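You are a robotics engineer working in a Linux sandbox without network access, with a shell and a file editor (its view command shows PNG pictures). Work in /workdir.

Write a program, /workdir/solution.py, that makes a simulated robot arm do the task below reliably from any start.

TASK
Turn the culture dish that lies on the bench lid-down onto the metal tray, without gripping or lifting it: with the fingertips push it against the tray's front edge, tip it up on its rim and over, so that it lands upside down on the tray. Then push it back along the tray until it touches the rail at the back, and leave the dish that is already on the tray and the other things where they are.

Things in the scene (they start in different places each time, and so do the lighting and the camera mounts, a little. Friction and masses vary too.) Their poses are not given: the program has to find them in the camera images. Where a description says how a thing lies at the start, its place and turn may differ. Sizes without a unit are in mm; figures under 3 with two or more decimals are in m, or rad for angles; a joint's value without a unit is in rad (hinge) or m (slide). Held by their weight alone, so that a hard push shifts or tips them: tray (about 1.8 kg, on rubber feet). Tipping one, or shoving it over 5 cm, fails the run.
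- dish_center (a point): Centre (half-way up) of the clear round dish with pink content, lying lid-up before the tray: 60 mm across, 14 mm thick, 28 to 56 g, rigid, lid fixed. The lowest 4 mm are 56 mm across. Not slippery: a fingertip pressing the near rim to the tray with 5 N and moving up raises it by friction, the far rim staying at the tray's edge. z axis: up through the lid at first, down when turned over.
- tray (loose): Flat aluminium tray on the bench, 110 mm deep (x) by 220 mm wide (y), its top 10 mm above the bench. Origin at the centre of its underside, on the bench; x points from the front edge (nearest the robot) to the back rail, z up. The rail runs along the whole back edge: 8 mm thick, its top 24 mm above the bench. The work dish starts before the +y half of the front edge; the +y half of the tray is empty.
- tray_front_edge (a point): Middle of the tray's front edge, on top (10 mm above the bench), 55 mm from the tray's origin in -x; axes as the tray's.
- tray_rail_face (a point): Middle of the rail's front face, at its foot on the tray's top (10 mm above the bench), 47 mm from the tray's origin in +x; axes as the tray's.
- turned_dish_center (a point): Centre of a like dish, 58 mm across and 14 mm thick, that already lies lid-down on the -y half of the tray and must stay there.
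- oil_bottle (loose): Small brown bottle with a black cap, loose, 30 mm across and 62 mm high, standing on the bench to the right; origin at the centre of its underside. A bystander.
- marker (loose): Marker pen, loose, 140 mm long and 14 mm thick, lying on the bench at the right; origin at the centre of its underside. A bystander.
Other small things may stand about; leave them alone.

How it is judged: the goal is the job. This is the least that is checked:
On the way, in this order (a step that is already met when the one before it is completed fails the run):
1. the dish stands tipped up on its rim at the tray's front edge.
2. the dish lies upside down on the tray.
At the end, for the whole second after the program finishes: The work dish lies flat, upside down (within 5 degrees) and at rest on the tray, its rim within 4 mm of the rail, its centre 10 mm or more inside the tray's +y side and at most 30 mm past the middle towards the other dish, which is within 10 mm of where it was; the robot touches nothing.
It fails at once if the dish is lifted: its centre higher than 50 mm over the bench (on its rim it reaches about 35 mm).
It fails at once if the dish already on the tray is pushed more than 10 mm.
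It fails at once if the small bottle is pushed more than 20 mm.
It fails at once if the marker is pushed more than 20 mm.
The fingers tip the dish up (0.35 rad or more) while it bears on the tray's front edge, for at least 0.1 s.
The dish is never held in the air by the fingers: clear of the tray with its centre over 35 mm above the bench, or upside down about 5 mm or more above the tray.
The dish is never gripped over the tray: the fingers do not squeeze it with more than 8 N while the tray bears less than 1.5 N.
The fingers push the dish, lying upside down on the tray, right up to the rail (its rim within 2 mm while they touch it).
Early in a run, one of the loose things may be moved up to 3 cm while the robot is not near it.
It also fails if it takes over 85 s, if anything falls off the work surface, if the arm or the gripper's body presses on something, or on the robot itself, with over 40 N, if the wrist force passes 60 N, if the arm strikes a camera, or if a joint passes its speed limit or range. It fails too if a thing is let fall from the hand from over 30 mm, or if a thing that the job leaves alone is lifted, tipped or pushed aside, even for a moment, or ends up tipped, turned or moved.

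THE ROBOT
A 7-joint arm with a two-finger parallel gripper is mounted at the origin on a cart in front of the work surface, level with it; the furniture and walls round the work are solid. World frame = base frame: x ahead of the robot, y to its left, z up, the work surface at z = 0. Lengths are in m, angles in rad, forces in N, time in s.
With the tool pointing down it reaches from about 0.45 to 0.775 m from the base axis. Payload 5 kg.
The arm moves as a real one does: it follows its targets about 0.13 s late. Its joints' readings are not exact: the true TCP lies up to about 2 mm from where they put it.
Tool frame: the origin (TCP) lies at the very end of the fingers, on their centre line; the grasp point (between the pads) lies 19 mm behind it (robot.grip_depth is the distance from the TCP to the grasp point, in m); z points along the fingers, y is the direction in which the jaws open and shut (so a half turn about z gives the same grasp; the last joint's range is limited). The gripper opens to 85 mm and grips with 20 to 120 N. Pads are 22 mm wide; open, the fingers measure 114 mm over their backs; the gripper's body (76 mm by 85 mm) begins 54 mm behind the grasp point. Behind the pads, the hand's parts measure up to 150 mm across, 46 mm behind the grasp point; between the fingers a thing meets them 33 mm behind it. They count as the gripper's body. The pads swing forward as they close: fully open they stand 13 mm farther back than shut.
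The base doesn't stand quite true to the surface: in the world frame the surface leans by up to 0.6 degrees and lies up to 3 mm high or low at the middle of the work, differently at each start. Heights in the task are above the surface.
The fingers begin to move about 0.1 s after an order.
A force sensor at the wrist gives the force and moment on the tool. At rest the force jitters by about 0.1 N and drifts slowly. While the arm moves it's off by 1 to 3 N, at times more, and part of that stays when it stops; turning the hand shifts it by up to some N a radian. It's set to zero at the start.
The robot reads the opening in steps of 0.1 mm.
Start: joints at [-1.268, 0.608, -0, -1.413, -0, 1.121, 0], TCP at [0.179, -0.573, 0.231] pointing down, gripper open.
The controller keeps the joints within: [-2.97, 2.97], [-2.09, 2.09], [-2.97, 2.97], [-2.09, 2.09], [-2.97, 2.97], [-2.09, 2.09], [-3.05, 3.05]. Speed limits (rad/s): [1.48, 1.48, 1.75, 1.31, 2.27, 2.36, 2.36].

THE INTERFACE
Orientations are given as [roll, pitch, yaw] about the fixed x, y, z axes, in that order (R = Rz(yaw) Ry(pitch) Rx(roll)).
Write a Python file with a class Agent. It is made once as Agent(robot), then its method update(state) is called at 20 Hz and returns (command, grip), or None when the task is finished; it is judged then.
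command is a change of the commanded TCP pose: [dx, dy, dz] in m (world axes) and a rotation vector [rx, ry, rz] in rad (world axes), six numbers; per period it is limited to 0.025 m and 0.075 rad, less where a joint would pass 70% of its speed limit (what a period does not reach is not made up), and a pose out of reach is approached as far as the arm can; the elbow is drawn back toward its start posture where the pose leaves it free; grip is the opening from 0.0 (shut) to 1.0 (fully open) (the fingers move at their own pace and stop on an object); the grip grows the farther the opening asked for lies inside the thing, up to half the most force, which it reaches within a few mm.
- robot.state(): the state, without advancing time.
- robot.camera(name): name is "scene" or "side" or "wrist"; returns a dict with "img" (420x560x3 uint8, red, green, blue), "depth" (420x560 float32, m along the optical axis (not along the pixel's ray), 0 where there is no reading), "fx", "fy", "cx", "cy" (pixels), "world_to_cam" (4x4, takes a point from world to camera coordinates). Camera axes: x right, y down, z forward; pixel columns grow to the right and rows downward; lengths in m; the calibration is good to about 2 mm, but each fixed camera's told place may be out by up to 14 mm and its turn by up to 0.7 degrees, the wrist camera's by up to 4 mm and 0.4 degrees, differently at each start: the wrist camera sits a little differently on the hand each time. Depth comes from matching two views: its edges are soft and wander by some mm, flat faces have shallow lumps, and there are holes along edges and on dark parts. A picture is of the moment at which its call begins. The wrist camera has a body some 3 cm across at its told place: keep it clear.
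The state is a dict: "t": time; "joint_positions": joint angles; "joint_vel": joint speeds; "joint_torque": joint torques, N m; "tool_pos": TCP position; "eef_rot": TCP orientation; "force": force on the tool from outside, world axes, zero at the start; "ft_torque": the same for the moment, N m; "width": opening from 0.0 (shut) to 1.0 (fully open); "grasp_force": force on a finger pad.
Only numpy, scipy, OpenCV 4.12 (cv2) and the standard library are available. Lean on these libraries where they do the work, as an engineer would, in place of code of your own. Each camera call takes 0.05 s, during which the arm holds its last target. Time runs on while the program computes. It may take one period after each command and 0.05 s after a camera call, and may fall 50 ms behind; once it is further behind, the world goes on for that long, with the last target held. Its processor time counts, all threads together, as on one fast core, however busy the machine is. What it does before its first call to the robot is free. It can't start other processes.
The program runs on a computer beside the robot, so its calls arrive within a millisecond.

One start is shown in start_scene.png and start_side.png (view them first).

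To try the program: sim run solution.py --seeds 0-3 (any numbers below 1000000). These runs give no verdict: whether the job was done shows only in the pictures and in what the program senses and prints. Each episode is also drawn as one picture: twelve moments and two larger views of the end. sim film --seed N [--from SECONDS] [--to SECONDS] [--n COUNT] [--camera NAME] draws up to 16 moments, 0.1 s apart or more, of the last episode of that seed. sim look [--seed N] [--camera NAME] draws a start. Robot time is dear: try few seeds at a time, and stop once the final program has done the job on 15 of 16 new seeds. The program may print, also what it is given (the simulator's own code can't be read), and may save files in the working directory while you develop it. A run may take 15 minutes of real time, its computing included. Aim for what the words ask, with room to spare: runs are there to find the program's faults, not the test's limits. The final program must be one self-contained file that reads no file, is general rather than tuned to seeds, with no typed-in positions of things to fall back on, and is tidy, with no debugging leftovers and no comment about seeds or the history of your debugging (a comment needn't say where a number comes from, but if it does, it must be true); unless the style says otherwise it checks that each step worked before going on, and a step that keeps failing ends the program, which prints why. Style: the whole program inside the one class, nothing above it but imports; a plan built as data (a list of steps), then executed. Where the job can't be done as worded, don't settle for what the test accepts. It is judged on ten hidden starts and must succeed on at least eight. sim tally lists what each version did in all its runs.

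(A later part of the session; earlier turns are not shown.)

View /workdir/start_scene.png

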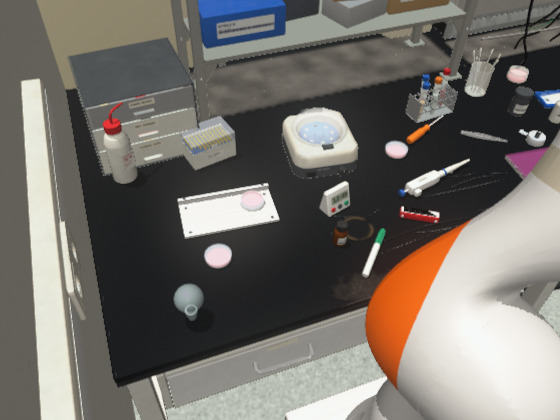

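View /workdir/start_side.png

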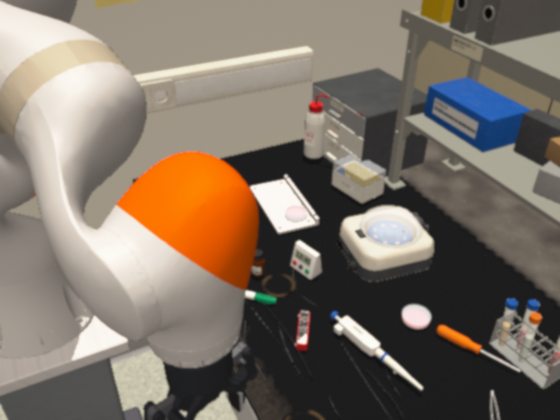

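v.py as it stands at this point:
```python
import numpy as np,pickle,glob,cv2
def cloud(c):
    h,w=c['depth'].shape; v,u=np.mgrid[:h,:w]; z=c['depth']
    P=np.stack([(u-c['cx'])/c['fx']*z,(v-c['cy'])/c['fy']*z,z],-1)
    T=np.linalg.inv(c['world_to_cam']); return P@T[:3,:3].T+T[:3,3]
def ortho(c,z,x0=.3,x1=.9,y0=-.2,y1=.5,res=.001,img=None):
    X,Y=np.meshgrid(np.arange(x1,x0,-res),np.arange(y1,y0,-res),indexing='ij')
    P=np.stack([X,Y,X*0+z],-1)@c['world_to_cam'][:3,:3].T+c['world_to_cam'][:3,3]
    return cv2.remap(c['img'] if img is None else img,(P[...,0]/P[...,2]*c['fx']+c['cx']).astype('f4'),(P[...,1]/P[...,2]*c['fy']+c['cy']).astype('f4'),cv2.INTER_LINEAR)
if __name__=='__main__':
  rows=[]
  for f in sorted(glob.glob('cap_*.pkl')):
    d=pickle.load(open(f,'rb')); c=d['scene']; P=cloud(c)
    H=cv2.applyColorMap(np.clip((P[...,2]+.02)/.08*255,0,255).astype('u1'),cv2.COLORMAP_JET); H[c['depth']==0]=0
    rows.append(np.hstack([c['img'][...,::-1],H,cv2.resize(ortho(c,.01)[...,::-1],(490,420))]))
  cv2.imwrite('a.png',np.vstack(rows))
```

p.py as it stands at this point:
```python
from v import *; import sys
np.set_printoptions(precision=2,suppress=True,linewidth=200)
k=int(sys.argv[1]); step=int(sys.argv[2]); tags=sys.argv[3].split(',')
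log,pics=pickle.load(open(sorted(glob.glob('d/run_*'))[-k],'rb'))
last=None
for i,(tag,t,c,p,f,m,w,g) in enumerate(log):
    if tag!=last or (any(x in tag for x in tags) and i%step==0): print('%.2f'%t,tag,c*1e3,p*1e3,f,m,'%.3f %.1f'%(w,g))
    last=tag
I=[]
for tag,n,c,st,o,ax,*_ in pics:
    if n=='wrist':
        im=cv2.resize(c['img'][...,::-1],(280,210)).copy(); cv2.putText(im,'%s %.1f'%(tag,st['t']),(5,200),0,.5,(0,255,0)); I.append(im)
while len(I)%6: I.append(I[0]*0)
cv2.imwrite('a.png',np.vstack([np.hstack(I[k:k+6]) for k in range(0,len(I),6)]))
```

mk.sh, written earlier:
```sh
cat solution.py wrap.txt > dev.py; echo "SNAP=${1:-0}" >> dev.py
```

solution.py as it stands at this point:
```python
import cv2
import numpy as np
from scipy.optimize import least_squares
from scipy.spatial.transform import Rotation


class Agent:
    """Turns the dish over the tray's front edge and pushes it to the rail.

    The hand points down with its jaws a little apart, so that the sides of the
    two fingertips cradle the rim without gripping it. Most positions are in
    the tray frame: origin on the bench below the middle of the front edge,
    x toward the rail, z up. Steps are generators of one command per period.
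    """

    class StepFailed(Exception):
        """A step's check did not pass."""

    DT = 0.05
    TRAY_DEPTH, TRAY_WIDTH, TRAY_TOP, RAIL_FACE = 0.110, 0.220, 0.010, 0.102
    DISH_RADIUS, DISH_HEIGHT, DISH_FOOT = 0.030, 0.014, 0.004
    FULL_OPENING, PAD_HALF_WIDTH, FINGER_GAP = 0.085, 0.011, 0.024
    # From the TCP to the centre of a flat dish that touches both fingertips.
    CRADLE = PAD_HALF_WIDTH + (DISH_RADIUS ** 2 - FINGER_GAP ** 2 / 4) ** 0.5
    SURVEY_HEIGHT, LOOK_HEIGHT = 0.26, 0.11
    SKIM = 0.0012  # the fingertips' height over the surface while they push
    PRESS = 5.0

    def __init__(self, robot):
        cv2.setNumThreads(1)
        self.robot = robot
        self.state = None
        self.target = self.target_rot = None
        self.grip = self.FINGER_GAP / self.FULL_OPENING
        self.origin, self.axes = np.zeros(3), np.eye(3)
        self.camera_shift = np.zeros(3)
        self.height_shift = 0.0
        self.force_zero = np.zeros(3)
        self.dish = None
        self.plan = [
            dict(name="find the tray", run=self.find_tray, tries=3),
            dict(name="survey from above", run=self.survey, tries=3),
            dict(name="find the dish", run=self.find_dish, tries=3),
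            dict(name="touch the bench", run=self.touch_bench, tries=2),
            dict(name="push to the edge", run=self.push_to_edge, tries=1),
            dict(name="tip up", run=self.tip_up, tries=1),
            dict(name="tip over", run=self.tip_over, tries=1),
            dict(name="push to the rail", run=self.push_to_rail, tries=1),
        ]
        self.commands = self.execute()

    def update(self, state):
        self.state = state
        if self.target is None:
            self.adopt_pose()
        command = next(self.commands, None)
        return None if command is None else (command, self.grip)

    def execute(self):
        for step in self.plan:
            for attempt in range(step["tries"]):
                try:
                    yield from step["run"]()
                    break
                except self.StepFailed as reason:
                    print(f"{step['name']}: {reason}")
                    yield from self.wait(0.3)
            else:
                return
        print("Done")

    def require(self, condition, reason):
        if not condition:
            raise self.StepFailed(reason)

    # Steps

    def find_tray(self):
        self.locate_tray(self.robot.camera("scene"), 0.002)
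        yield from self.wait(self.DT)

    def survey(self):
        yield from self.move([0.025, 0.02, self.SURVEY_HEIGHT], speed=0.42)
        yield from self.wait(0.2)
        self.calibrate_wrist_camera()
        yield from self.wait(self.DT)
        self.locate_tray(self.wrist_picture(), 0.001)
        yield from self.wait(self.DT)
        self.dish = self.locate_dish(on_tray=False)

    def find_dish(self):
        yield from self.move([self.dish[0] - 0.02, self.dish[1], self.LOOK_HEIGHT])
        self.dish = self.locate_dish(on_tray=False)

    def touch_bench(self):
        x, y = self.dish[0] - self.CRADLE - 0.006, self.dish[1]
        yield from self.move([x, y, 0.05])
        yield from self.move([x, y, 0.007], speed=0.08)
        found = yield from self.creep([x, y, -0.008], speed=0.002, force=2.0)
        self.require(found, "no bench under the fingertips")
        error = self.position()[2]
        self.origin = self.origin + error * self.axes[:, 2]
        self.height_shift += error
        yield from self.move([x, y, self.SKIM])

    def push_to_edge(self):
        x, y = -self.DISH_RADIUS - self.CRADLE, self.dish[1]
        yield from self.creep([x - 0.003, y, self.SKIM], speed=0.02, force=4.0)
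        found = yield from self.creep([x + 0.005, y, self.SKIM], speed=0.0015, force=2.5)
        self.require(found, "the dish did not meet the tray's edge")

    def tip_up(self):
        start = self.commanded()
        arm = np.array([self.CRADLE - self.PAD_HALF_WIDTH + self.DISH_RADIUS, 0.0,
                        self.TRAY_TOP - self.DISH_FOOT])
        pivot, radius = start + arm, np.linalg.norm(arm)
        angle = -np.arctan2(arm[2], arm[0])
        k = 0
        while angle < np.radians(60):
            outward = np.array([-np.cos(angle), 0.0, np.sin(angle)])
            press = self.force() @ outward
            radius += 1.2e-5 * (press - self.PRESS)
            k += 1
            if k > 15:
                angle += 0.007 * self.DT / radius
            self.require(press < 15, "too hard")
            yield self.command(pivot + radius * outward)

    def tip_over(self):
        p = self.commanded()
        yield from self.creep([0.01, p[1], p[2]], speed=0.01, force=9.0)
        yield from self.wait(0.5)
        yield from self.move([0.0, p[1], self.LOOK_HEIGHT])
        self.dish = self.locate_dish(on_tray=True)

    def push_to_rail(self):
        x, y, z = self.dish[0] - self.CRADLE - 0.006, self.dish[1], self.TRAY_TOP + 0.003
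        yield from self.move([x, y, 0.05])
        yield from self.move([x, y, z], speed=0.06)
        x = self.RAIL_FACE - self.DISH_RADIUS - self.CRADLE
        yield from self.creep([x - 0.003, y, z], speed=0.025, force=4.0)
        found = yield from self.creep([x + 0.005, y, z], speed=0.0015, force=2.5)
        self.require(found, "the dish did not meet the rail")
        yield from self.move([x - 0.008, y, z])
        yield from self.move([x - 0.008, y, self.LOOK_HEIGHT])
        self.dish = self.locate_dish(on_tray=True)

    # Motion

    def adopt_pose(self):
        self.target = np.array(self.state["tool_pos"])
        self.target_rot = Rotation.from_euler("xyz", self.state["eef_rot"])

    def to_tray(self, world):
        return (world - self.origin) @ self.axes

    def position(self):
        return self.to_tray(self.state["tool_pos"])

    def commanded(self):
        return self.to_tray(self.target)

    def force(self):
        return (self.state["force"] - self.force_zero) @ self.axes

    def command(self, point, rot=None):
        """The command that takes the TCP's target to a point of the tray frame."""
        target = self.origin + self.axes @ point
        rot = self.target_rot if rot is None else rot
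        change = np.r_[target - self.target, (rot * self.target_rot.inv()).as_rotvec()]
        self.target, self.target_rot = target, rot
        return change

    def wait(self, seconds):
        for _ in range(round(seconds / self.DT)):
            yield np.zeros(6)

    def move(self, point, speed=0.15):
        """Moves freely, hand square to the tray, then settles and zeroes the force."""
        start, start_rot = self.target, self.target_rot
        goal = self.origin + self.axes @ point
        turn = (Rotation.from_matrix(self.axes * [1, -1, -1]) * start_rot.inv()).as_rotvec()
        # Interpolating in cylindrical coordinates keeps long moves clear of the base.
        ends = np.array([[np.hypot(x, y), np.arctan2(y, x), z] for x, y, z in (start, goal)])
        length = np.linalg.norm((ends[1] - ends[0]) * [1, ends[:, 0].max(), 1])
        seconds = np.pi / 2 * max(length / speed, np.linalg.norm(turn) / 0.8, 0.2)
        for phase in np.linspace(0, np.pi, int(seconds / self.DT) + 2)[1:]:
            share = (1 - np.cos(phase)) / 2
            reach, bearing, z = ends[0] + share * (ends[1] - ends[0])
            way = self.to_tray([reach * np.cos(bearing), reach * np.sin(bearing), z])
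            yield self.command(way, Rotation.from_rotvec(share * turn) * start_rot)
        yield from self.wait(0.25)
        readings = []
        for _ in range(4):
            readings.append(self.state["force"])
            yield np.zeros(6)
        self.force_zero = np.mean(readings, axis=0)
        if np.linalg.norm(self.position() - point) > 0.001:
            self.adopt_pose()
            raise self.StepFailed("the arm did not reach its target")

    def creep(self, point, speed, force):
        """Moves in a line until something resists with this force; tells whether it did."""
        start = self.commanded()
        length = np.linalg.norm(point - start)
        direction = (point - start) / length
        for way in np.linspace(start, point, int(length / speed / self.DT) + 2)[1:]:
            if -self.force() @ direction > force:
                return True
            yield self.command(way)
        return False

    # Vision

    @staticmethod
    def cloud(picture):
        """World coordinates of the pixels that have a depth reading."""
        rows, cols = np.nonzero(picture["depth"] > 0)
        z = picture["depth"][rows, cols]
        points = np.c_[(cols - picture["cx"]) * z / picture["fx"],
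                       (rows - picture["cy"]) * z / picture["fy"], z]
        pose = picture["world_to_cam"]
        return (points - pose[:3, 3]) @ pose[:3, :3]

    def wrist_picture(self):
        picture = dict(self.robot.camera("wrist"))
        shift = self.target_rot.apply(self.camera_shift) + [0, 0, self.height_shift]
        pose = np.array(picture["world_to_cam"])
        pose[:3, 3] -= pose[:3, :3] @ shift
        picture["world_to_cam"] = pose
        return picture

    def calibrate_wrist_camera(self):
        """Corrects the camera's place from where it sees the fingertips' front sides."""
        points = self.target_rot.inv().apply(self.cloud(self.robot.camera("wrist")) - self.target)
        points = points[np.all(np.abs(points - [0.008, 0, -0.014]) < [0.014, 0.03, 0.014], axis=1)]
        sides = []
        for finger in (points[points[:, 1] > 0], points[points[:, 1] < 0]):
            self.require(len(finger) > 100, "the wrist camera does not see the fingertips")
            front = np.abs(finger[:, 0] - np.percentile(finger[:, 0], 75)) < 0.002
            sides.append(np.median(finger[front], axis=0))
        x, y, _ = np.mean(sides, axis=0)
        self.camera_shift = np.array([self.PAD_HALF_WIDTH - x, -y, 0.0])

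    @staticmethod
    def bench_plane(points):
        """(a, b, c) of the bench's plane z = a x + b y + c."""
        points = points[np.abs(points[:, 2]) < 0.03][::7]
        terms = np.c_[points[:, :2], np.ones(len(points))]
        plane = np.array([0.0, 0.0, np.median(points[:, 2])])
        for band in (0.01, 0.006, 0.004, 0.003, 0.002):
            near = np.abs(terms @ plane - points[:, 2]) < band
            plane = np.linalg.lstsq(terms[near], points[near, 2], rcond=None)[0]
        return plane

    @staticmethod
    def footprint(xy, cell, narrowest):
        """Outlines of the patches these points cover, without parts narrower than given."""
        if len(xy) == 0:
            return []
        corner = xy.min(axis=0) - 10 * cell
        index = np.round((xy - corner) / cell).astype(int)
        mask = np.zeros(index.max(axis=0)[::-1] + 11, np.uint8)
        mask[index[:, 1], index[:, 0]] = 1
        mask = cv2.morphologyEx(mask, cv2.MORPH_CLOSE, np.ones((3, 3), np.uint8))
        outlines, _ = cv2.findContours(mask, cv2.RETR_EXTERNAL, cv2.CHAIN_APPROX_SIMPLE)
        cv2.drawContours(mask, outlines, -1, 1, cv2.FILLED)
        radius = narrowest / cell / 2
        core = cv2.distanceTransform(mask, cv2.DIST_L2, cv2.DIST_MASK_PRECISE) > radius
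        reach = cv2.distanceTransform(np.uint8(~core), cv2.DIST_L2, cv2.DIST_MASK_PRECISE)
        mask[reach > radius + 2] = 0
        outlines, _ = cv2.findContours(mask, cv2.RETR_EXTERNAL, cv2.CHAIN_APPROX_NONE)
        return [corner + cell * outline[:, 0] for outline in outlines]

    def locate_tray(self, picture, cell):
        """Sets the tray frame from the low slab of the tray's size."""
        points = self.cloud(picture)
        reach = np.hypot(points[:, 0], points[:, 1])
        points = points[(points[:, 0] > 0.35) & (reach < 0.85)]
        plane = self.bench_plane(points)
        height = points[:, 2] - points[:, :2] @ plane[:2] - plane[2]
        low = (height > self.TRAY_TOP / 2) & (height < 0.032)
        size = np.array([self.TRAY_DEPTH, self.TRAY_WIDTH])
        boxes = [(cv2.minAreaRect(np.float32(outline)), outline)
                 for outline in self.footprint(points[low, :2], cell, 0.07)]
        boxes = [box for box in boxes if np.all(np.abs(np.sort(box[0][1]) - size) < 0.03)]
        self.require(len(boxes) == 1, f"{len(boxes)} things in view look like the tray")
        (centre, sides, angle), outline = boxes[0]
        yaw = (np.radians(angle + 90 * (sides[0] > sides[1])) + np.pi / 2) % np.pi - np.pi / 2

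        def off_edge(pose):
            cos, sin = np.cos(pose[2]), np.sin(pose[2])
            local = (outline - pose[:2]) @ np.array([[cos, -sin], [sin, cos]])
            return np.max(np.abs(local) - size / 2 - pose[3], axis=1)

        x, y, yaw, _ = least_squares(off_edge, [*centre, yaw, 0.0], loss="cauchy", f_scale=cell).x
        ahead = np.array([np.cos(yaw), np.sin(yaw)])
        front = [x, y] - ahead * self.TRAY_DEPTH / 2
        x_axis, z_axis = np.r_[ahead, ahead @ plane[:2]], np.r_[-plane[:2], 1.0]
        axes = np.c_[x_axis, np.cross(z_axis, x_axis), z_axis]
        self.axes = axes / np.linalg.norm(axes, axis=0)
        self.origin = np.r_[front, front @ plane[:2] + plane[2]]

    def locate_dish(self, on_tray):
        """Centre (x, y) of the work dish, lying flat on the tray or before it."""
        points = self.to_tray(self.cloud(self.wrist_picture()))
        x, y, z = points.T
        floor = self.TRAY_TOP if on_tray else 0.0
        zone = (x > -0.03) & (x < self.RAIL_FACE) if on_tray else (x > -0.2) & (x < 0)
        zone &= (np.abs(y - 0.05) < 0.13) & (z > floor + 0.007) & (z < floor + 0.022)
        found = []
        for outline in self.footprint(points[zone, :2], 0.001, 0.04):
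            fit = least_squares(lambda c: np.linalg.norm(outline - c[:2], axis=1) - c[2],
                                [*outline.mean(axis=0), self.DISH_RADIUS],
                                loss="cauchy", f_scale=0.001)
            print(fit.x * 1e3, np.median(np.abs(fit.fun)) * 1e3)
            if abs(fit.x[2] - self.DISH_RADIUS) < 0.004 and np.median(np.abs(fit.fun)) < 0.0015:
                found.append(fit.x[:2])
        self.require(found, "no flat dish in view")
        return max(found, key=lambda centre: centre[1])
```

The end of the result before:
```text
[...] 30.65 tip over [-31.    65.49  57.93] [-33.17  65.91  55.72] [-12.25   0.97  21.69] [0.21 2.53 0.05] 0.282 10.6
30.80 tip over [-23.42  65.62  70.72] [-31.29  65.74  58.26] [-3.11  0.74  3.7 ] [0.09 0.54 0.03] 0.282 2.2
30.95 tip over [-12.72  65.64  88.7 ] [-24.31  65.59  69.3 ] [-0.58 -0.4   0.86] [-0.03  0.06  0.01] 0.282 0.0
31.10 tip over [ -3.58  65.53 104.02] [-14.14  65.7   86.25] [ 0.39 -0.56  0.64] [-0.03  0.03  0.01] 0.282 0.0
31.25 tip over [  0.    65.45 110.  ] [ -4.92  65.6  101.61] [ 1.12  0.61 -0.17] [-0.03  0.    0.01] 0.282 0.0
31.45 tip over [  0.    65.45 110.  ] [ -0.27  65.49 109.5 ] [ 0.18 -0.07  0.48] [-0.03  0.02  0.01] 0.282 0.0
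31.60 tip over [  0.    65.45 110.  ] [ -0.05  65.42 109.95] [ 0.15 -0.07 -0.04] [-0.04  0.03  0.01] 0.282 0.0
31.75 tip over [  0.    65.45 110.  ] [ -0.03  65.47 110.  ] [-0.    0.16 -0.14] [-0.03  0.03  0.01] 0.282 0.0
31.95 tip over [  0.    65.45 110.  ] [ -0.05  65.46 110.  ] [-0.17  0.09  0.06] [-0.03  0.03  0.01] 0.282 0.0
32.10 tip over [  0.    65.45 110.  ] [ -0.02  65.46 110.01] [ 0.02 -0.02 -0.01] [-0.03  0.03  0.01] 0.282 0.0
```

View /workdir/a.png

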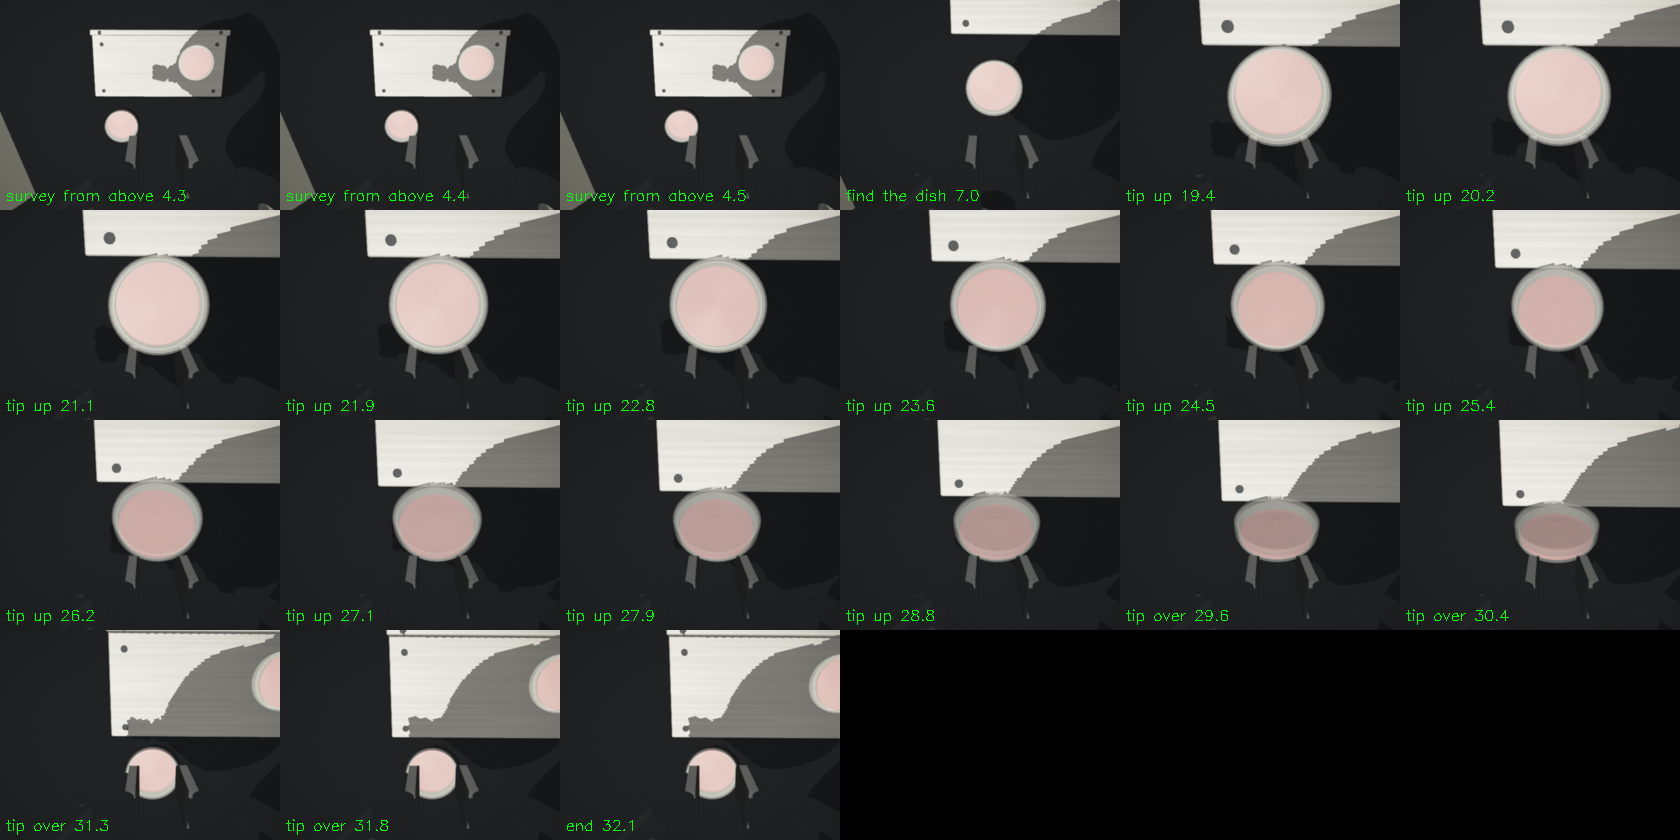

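```bash
cd /workdir; cat > sec.py <<'E'
from v import *; import sys
k=int(sys.argv[1])
log,pics=pickle.load(open(sorted(glob.glob('d/run_*'))[-k],'rb'))
from scipy.spatial.transform import Rotation as Rot
I=[]
for tag,n,c,st,o,ax,cs,hs in pics:
    if not tag.startswith('tip'): continue
    R=Rot.from_euler('xyz',st['eef_rot'])
    P=(cloud(c)[c['depth']>0]+R.apply(cs)+[0,0,hs]-o)@ax*1e3; p=(st['tool_pos']-o)@ax*1e3
    P=P[abs(P[:,1]-p[1])<4]
    im=np.zeros((300,420,3),'u1'); f=lambda x,z:(int(240+3*x),int(280-3*z))
    cv2.polylines(im,[np.array([f(-80,0),f(0,0),f(0,10),f(60,10)])],False,(0,120,0))
    cv2.rectangle(im,f(p[0]-11,p[2]),f(p[0]+11,p[2]+37),(0,0,255))
    for q in P: cv2.circle(im,f(q[0],q[2]),0,(255,255,255))
    cv2.putText(im,'%s %.1f'%(tag,st['t']),(5,20),0,.5,(0,255,0)); I.append(im)
I=I[-16:]
while len(I)%4: I.append(I[0]*0)
cv2.imwrite('b.png',np.vstack([np.hstack(I[k:k+4]) for k in range(0,len(I),4)]))
E
python3 sec.py 1; sim tally
```

View /workdir/b.png

```text
version 1, cap.py: 4 runs, on seeds 0-3; peak wrist force 0 N, highest fall 0 mm, largest shift of a thing to be left alone 0 mm
version 2, ex.py: 1 runs, on seeds 12; peak wrist force 36 N, highest fall 0 mm, largest shift of a thing to be left alone 0 mm
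version 3, dev.py: 1 runs, on seeds 0; peak wrist force 1 N, highest fall 0 mm, largest shift of a thing to be left alone 0 mm
version 4, dev.py: 1 runs, on seeds 0; peak wrist force 25 N, highest fall 12 mm, largest shift of a thing to be left alone 0 mm
The program as it stands hasn't run.
```

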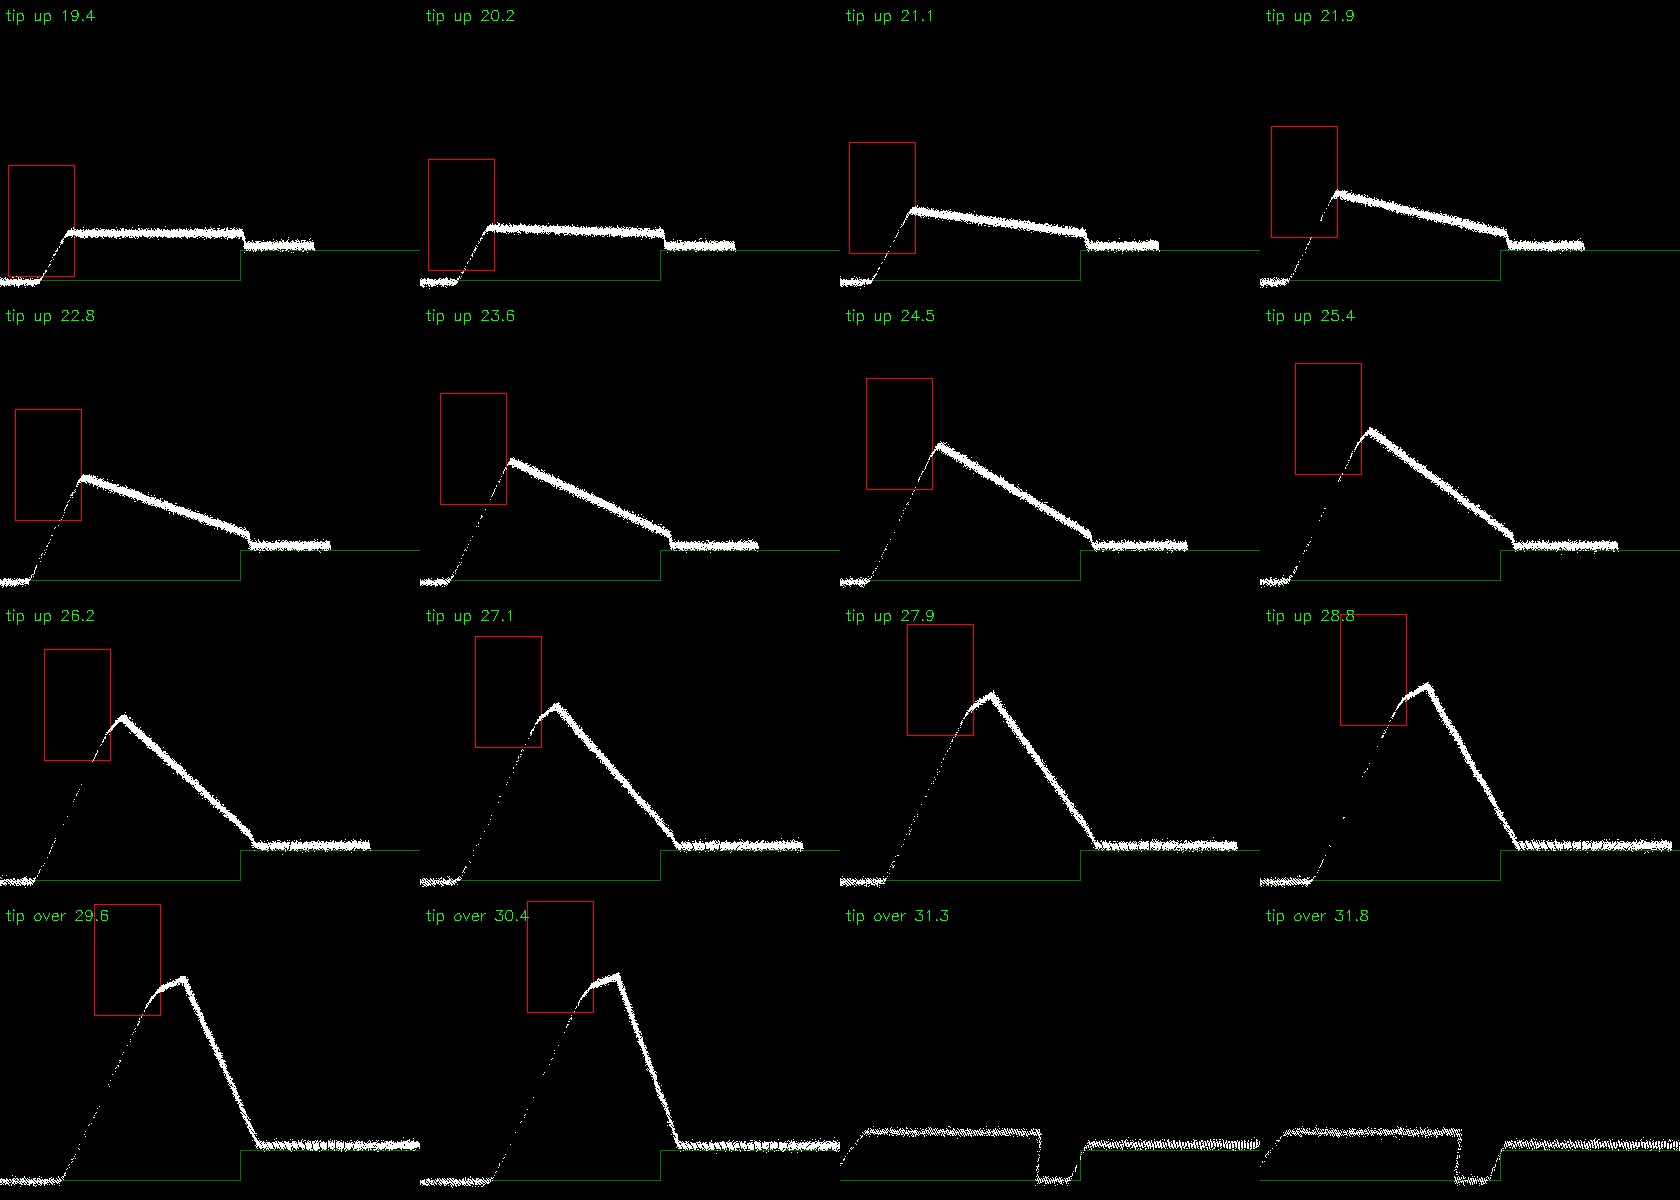

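```bash
cd /workdir; python3 - <<'E'
s=open('solution.py').read()
a=s.index('    def tip_up(self'); b=s.index('    def push_to_rail(')
s=s[:a]+'''    def tip_up(self):
        arm = np.array([self.CRADLE - self.PAD_HALF_WIDTH + self.DISH_RADIUS, 0.0,
                        self.TRAY_TOP - self.DISH_FOOT])
        self.pivot = self.commanded() + arm
        yield from self.swing(-np.arctan2(arm[2], arm[0]), self.PRESS, pause=0.8)
        yield from self.swing(np.radians(83), self.PRESS)

    def tip_over(self):
        self.pivot[0] += 0.004
        yield from self.swing(np.radians(106), 3.0)
        p = self.commanded()
        yield from self.move(p + [0.002, 0, 0.006])
        yield from self.move([0.02, p[1], self.LOOK_HEIGHT + 0.03])
        self.dish = self.locate_dish(on_tray=True)

    def swing(self, end, press, pause=0.0):
        x, _, z = self.commanded() - self.pivot
        radius, start = np.hypot(x, z), np.arctan2(z, -x)
        count = int((abs(end - start) * radius / 0.007 + pause) / self.DT) + 1
        for angle in np.linspace(start, end, count):
            outward = np.array([-np.cos(angle), 0.0, np.sin(angle)])
            felt = self.force() @ outward
            radius += 1.5e-5 * (felt - press)
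            self.require(felt < 15, "too hard")
            yield self.command(self.pivot + radius * outward)

'''+s[b:]
s=s.replace("[0.025, 0.02, self.SURVEY_HEIGHT]","[0.01, 0.02, self.SURVEY_HEIGHT]")
s=s.replace("self.TRAY_TOP + 0.003","self.TRAY_TOP + 0.004")
open('solution.py','w').write(s)
E
sh mk.sh 12; sim run dev.py --seeds 0;python3 p.py 1 4 tip,rail | cut -c1-130; python3 sec.py 1; sim tally | tail -2
```

View /workdir/a.png

View /workdir/b.png

```text
seed 0: stopped at 50.35 s: the program stopped with an error, or used up its computing time (50.35 s)
  peaks (forces smoothed over 0.04 s; joint_speed as a share of its limit): {'wrist_N': 6.2, 'joint_speed': 0.4}
  printed:
    Traceback (most recent call last):
      File "/workdir/dev.py", line 347, in update
        pickle.dump((s.log,s.pics),open('d/run_%d.pkl'%int(time.time()*100),'wb'))
        ~~~~~~~~~~~^^^^^^^^^^^^^^^^^^^^^^^^^^^^^^^^^^^^^^^^^^^^^^^^^^^^^^^^^^^^^^^
    OSError: [Errno 27] File too large
    [-58.12486444  66.00071288  31.16385316] 0.5815151919197105
    [-56.7539856   64.67290906  30.80846092] 0.3375722292101018
    [30.51509388 52.03231021 30.25135527] 0.39372512098314816
    [ 57.82694426 -59.10339734  27.62965127] 0.9476485495943984
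    [71.8194213  51.84464145 30.32684422] 0.36396418774480366
    [ 58.20402316 -55.61601074  24.81449206] 1.187389547230324
    Done
seed 0 drawn, picture: /workdir/pics/film_8_0.png
1 run
version 5, dev.py: 1 runs, on seeds 0; peak wrist force 6 N, highest fall 6 mm, largest shift of a thing to be left alone 0 mm
The program as it stands hasn't run.
Traceback (most recent call last):
  File "/workdir/p.py", line 4, in <module>
    log,pics=pickle.load(open(sorted(glob.glob('d/run_*'))[-k],'rb'))
             ~~~~~~~~~~~^^^^^^^^^^^^^^^^^^^^^^^^^^^^^^^^^^^^^^^^^^^^^
_pickle.UnpicklingError: pickle data was truncated
Traceback (most recent call last):
  File "/workdir/sec.py", line 3, in <module>
    log,pics=pickle.load(open(sorted(glob.glob('d/run_*'))[-k],'rb'))
             ~~~~~~~~~~~^^^^^^^^^^^^^^^^^^^^^^^^^^^^^^^^^^^^^^^^^^^^^
_pickle.UnpicklingError: pickle data was truncated
```

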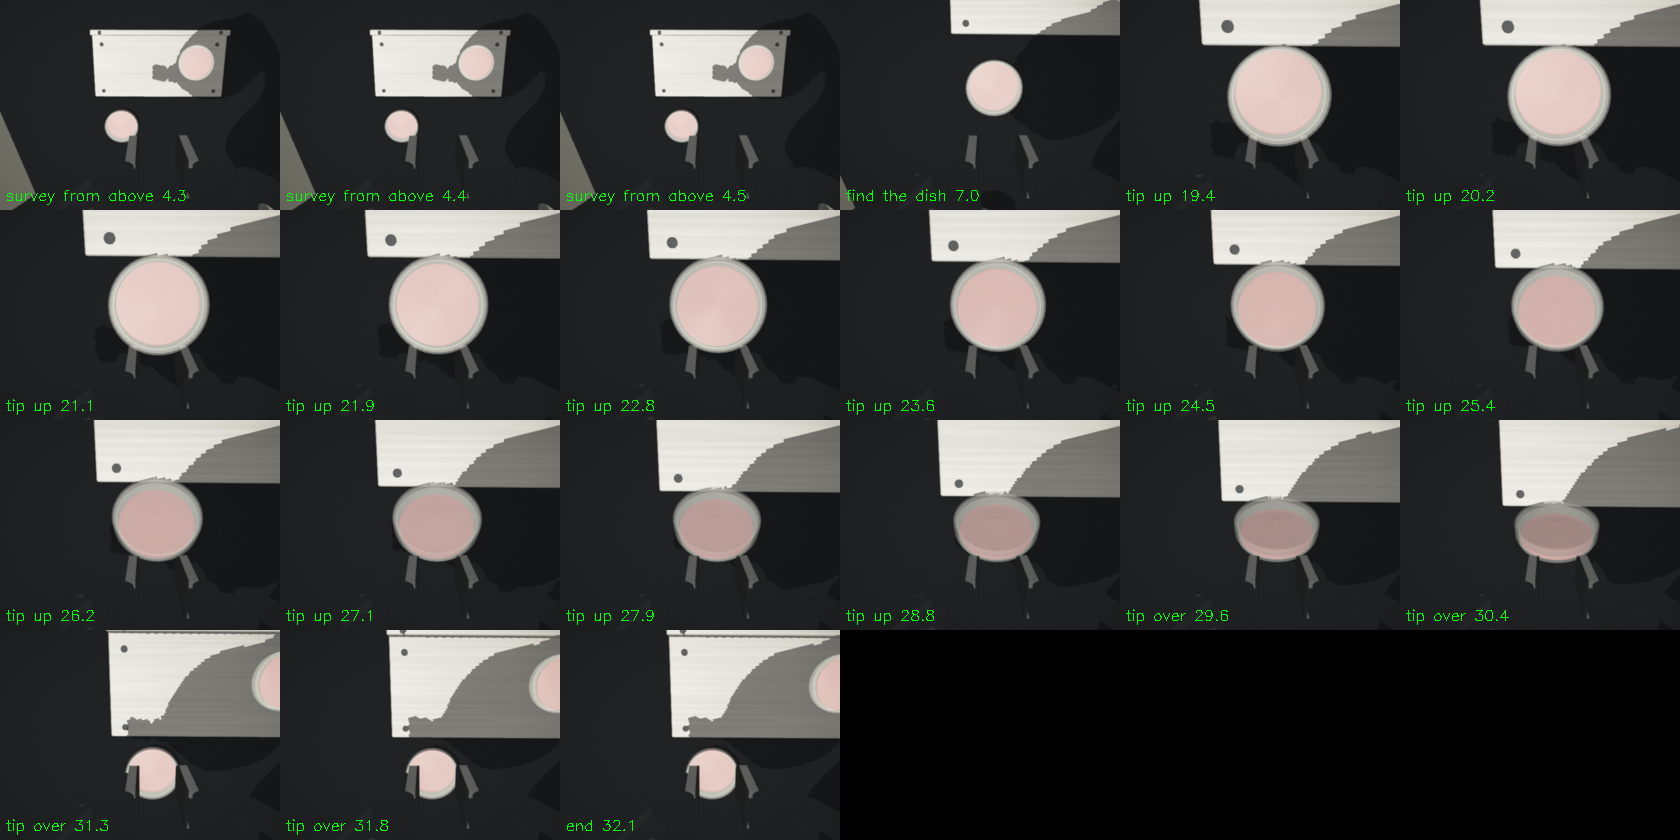

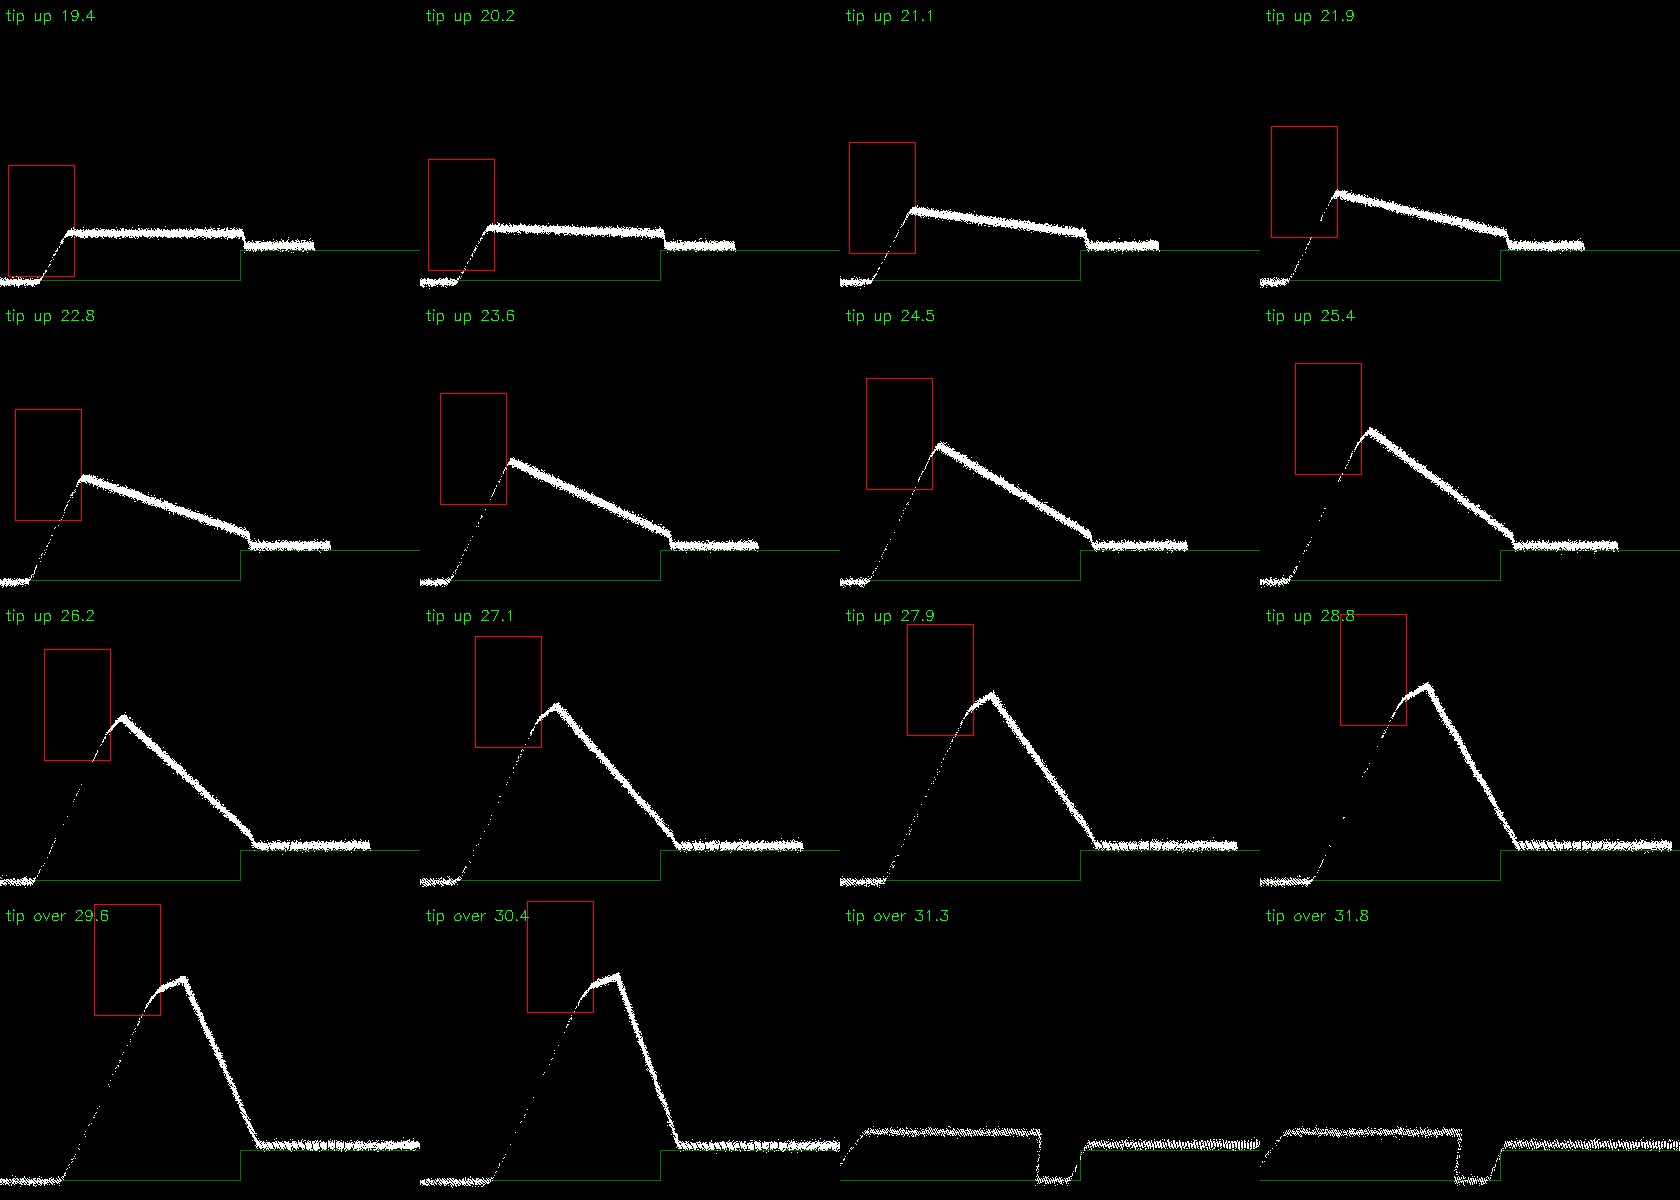

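```bash
cd /workdir; rm $(ls d/run_* | tail -1); sim film --seed 0 --from 30 --to 38 --n 16 --camera wrist
```

View /workdir/pics/film_8_0.png

```text
picture: /workdir/pics/part_0_0.png
```

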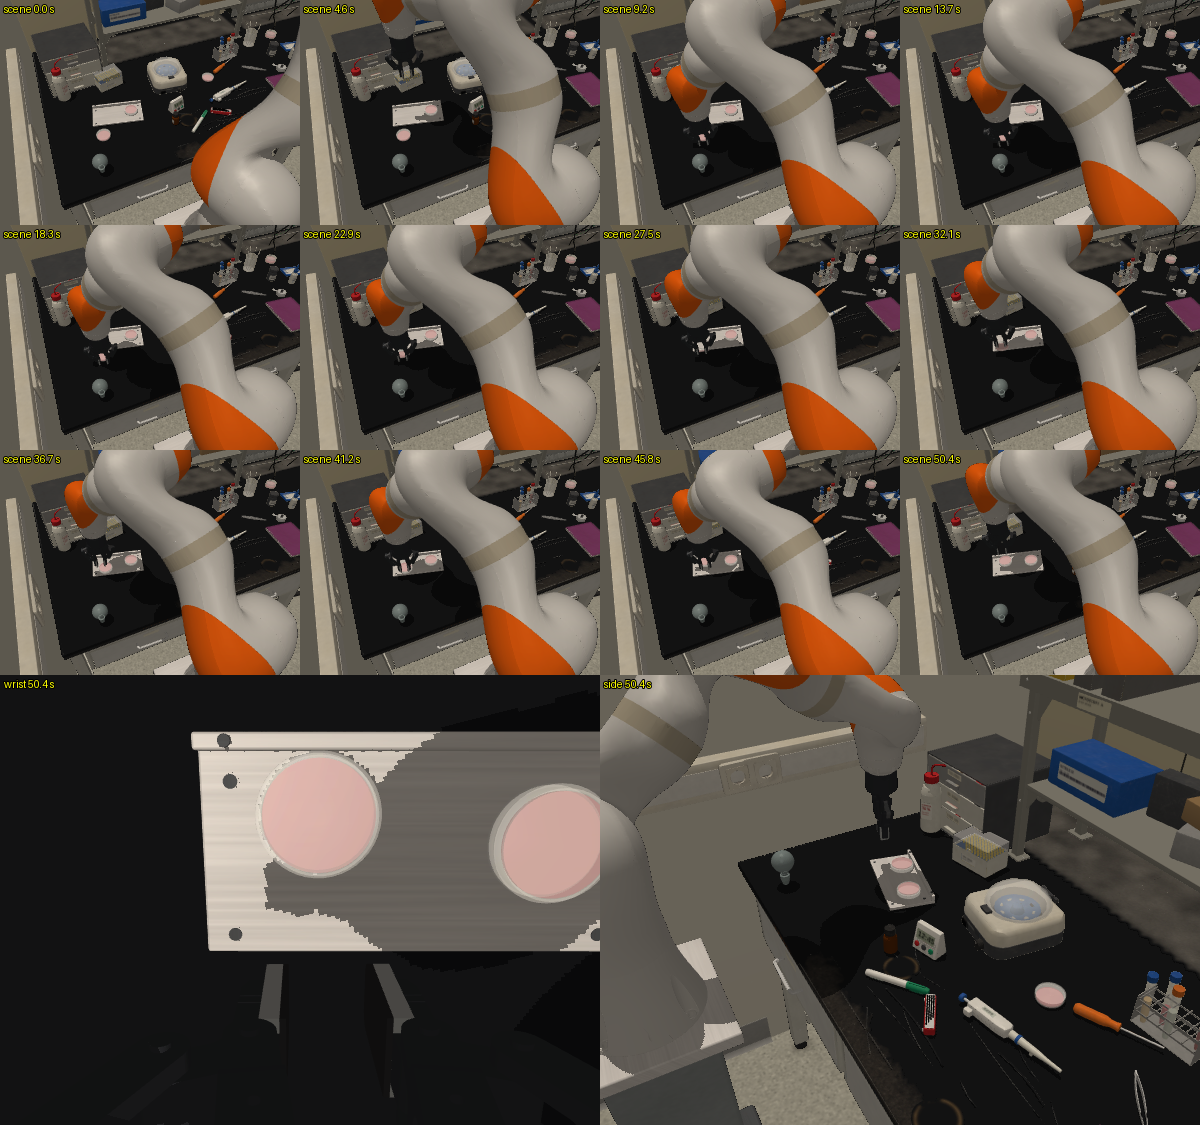

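View /workdir/pics/part_0_0.png

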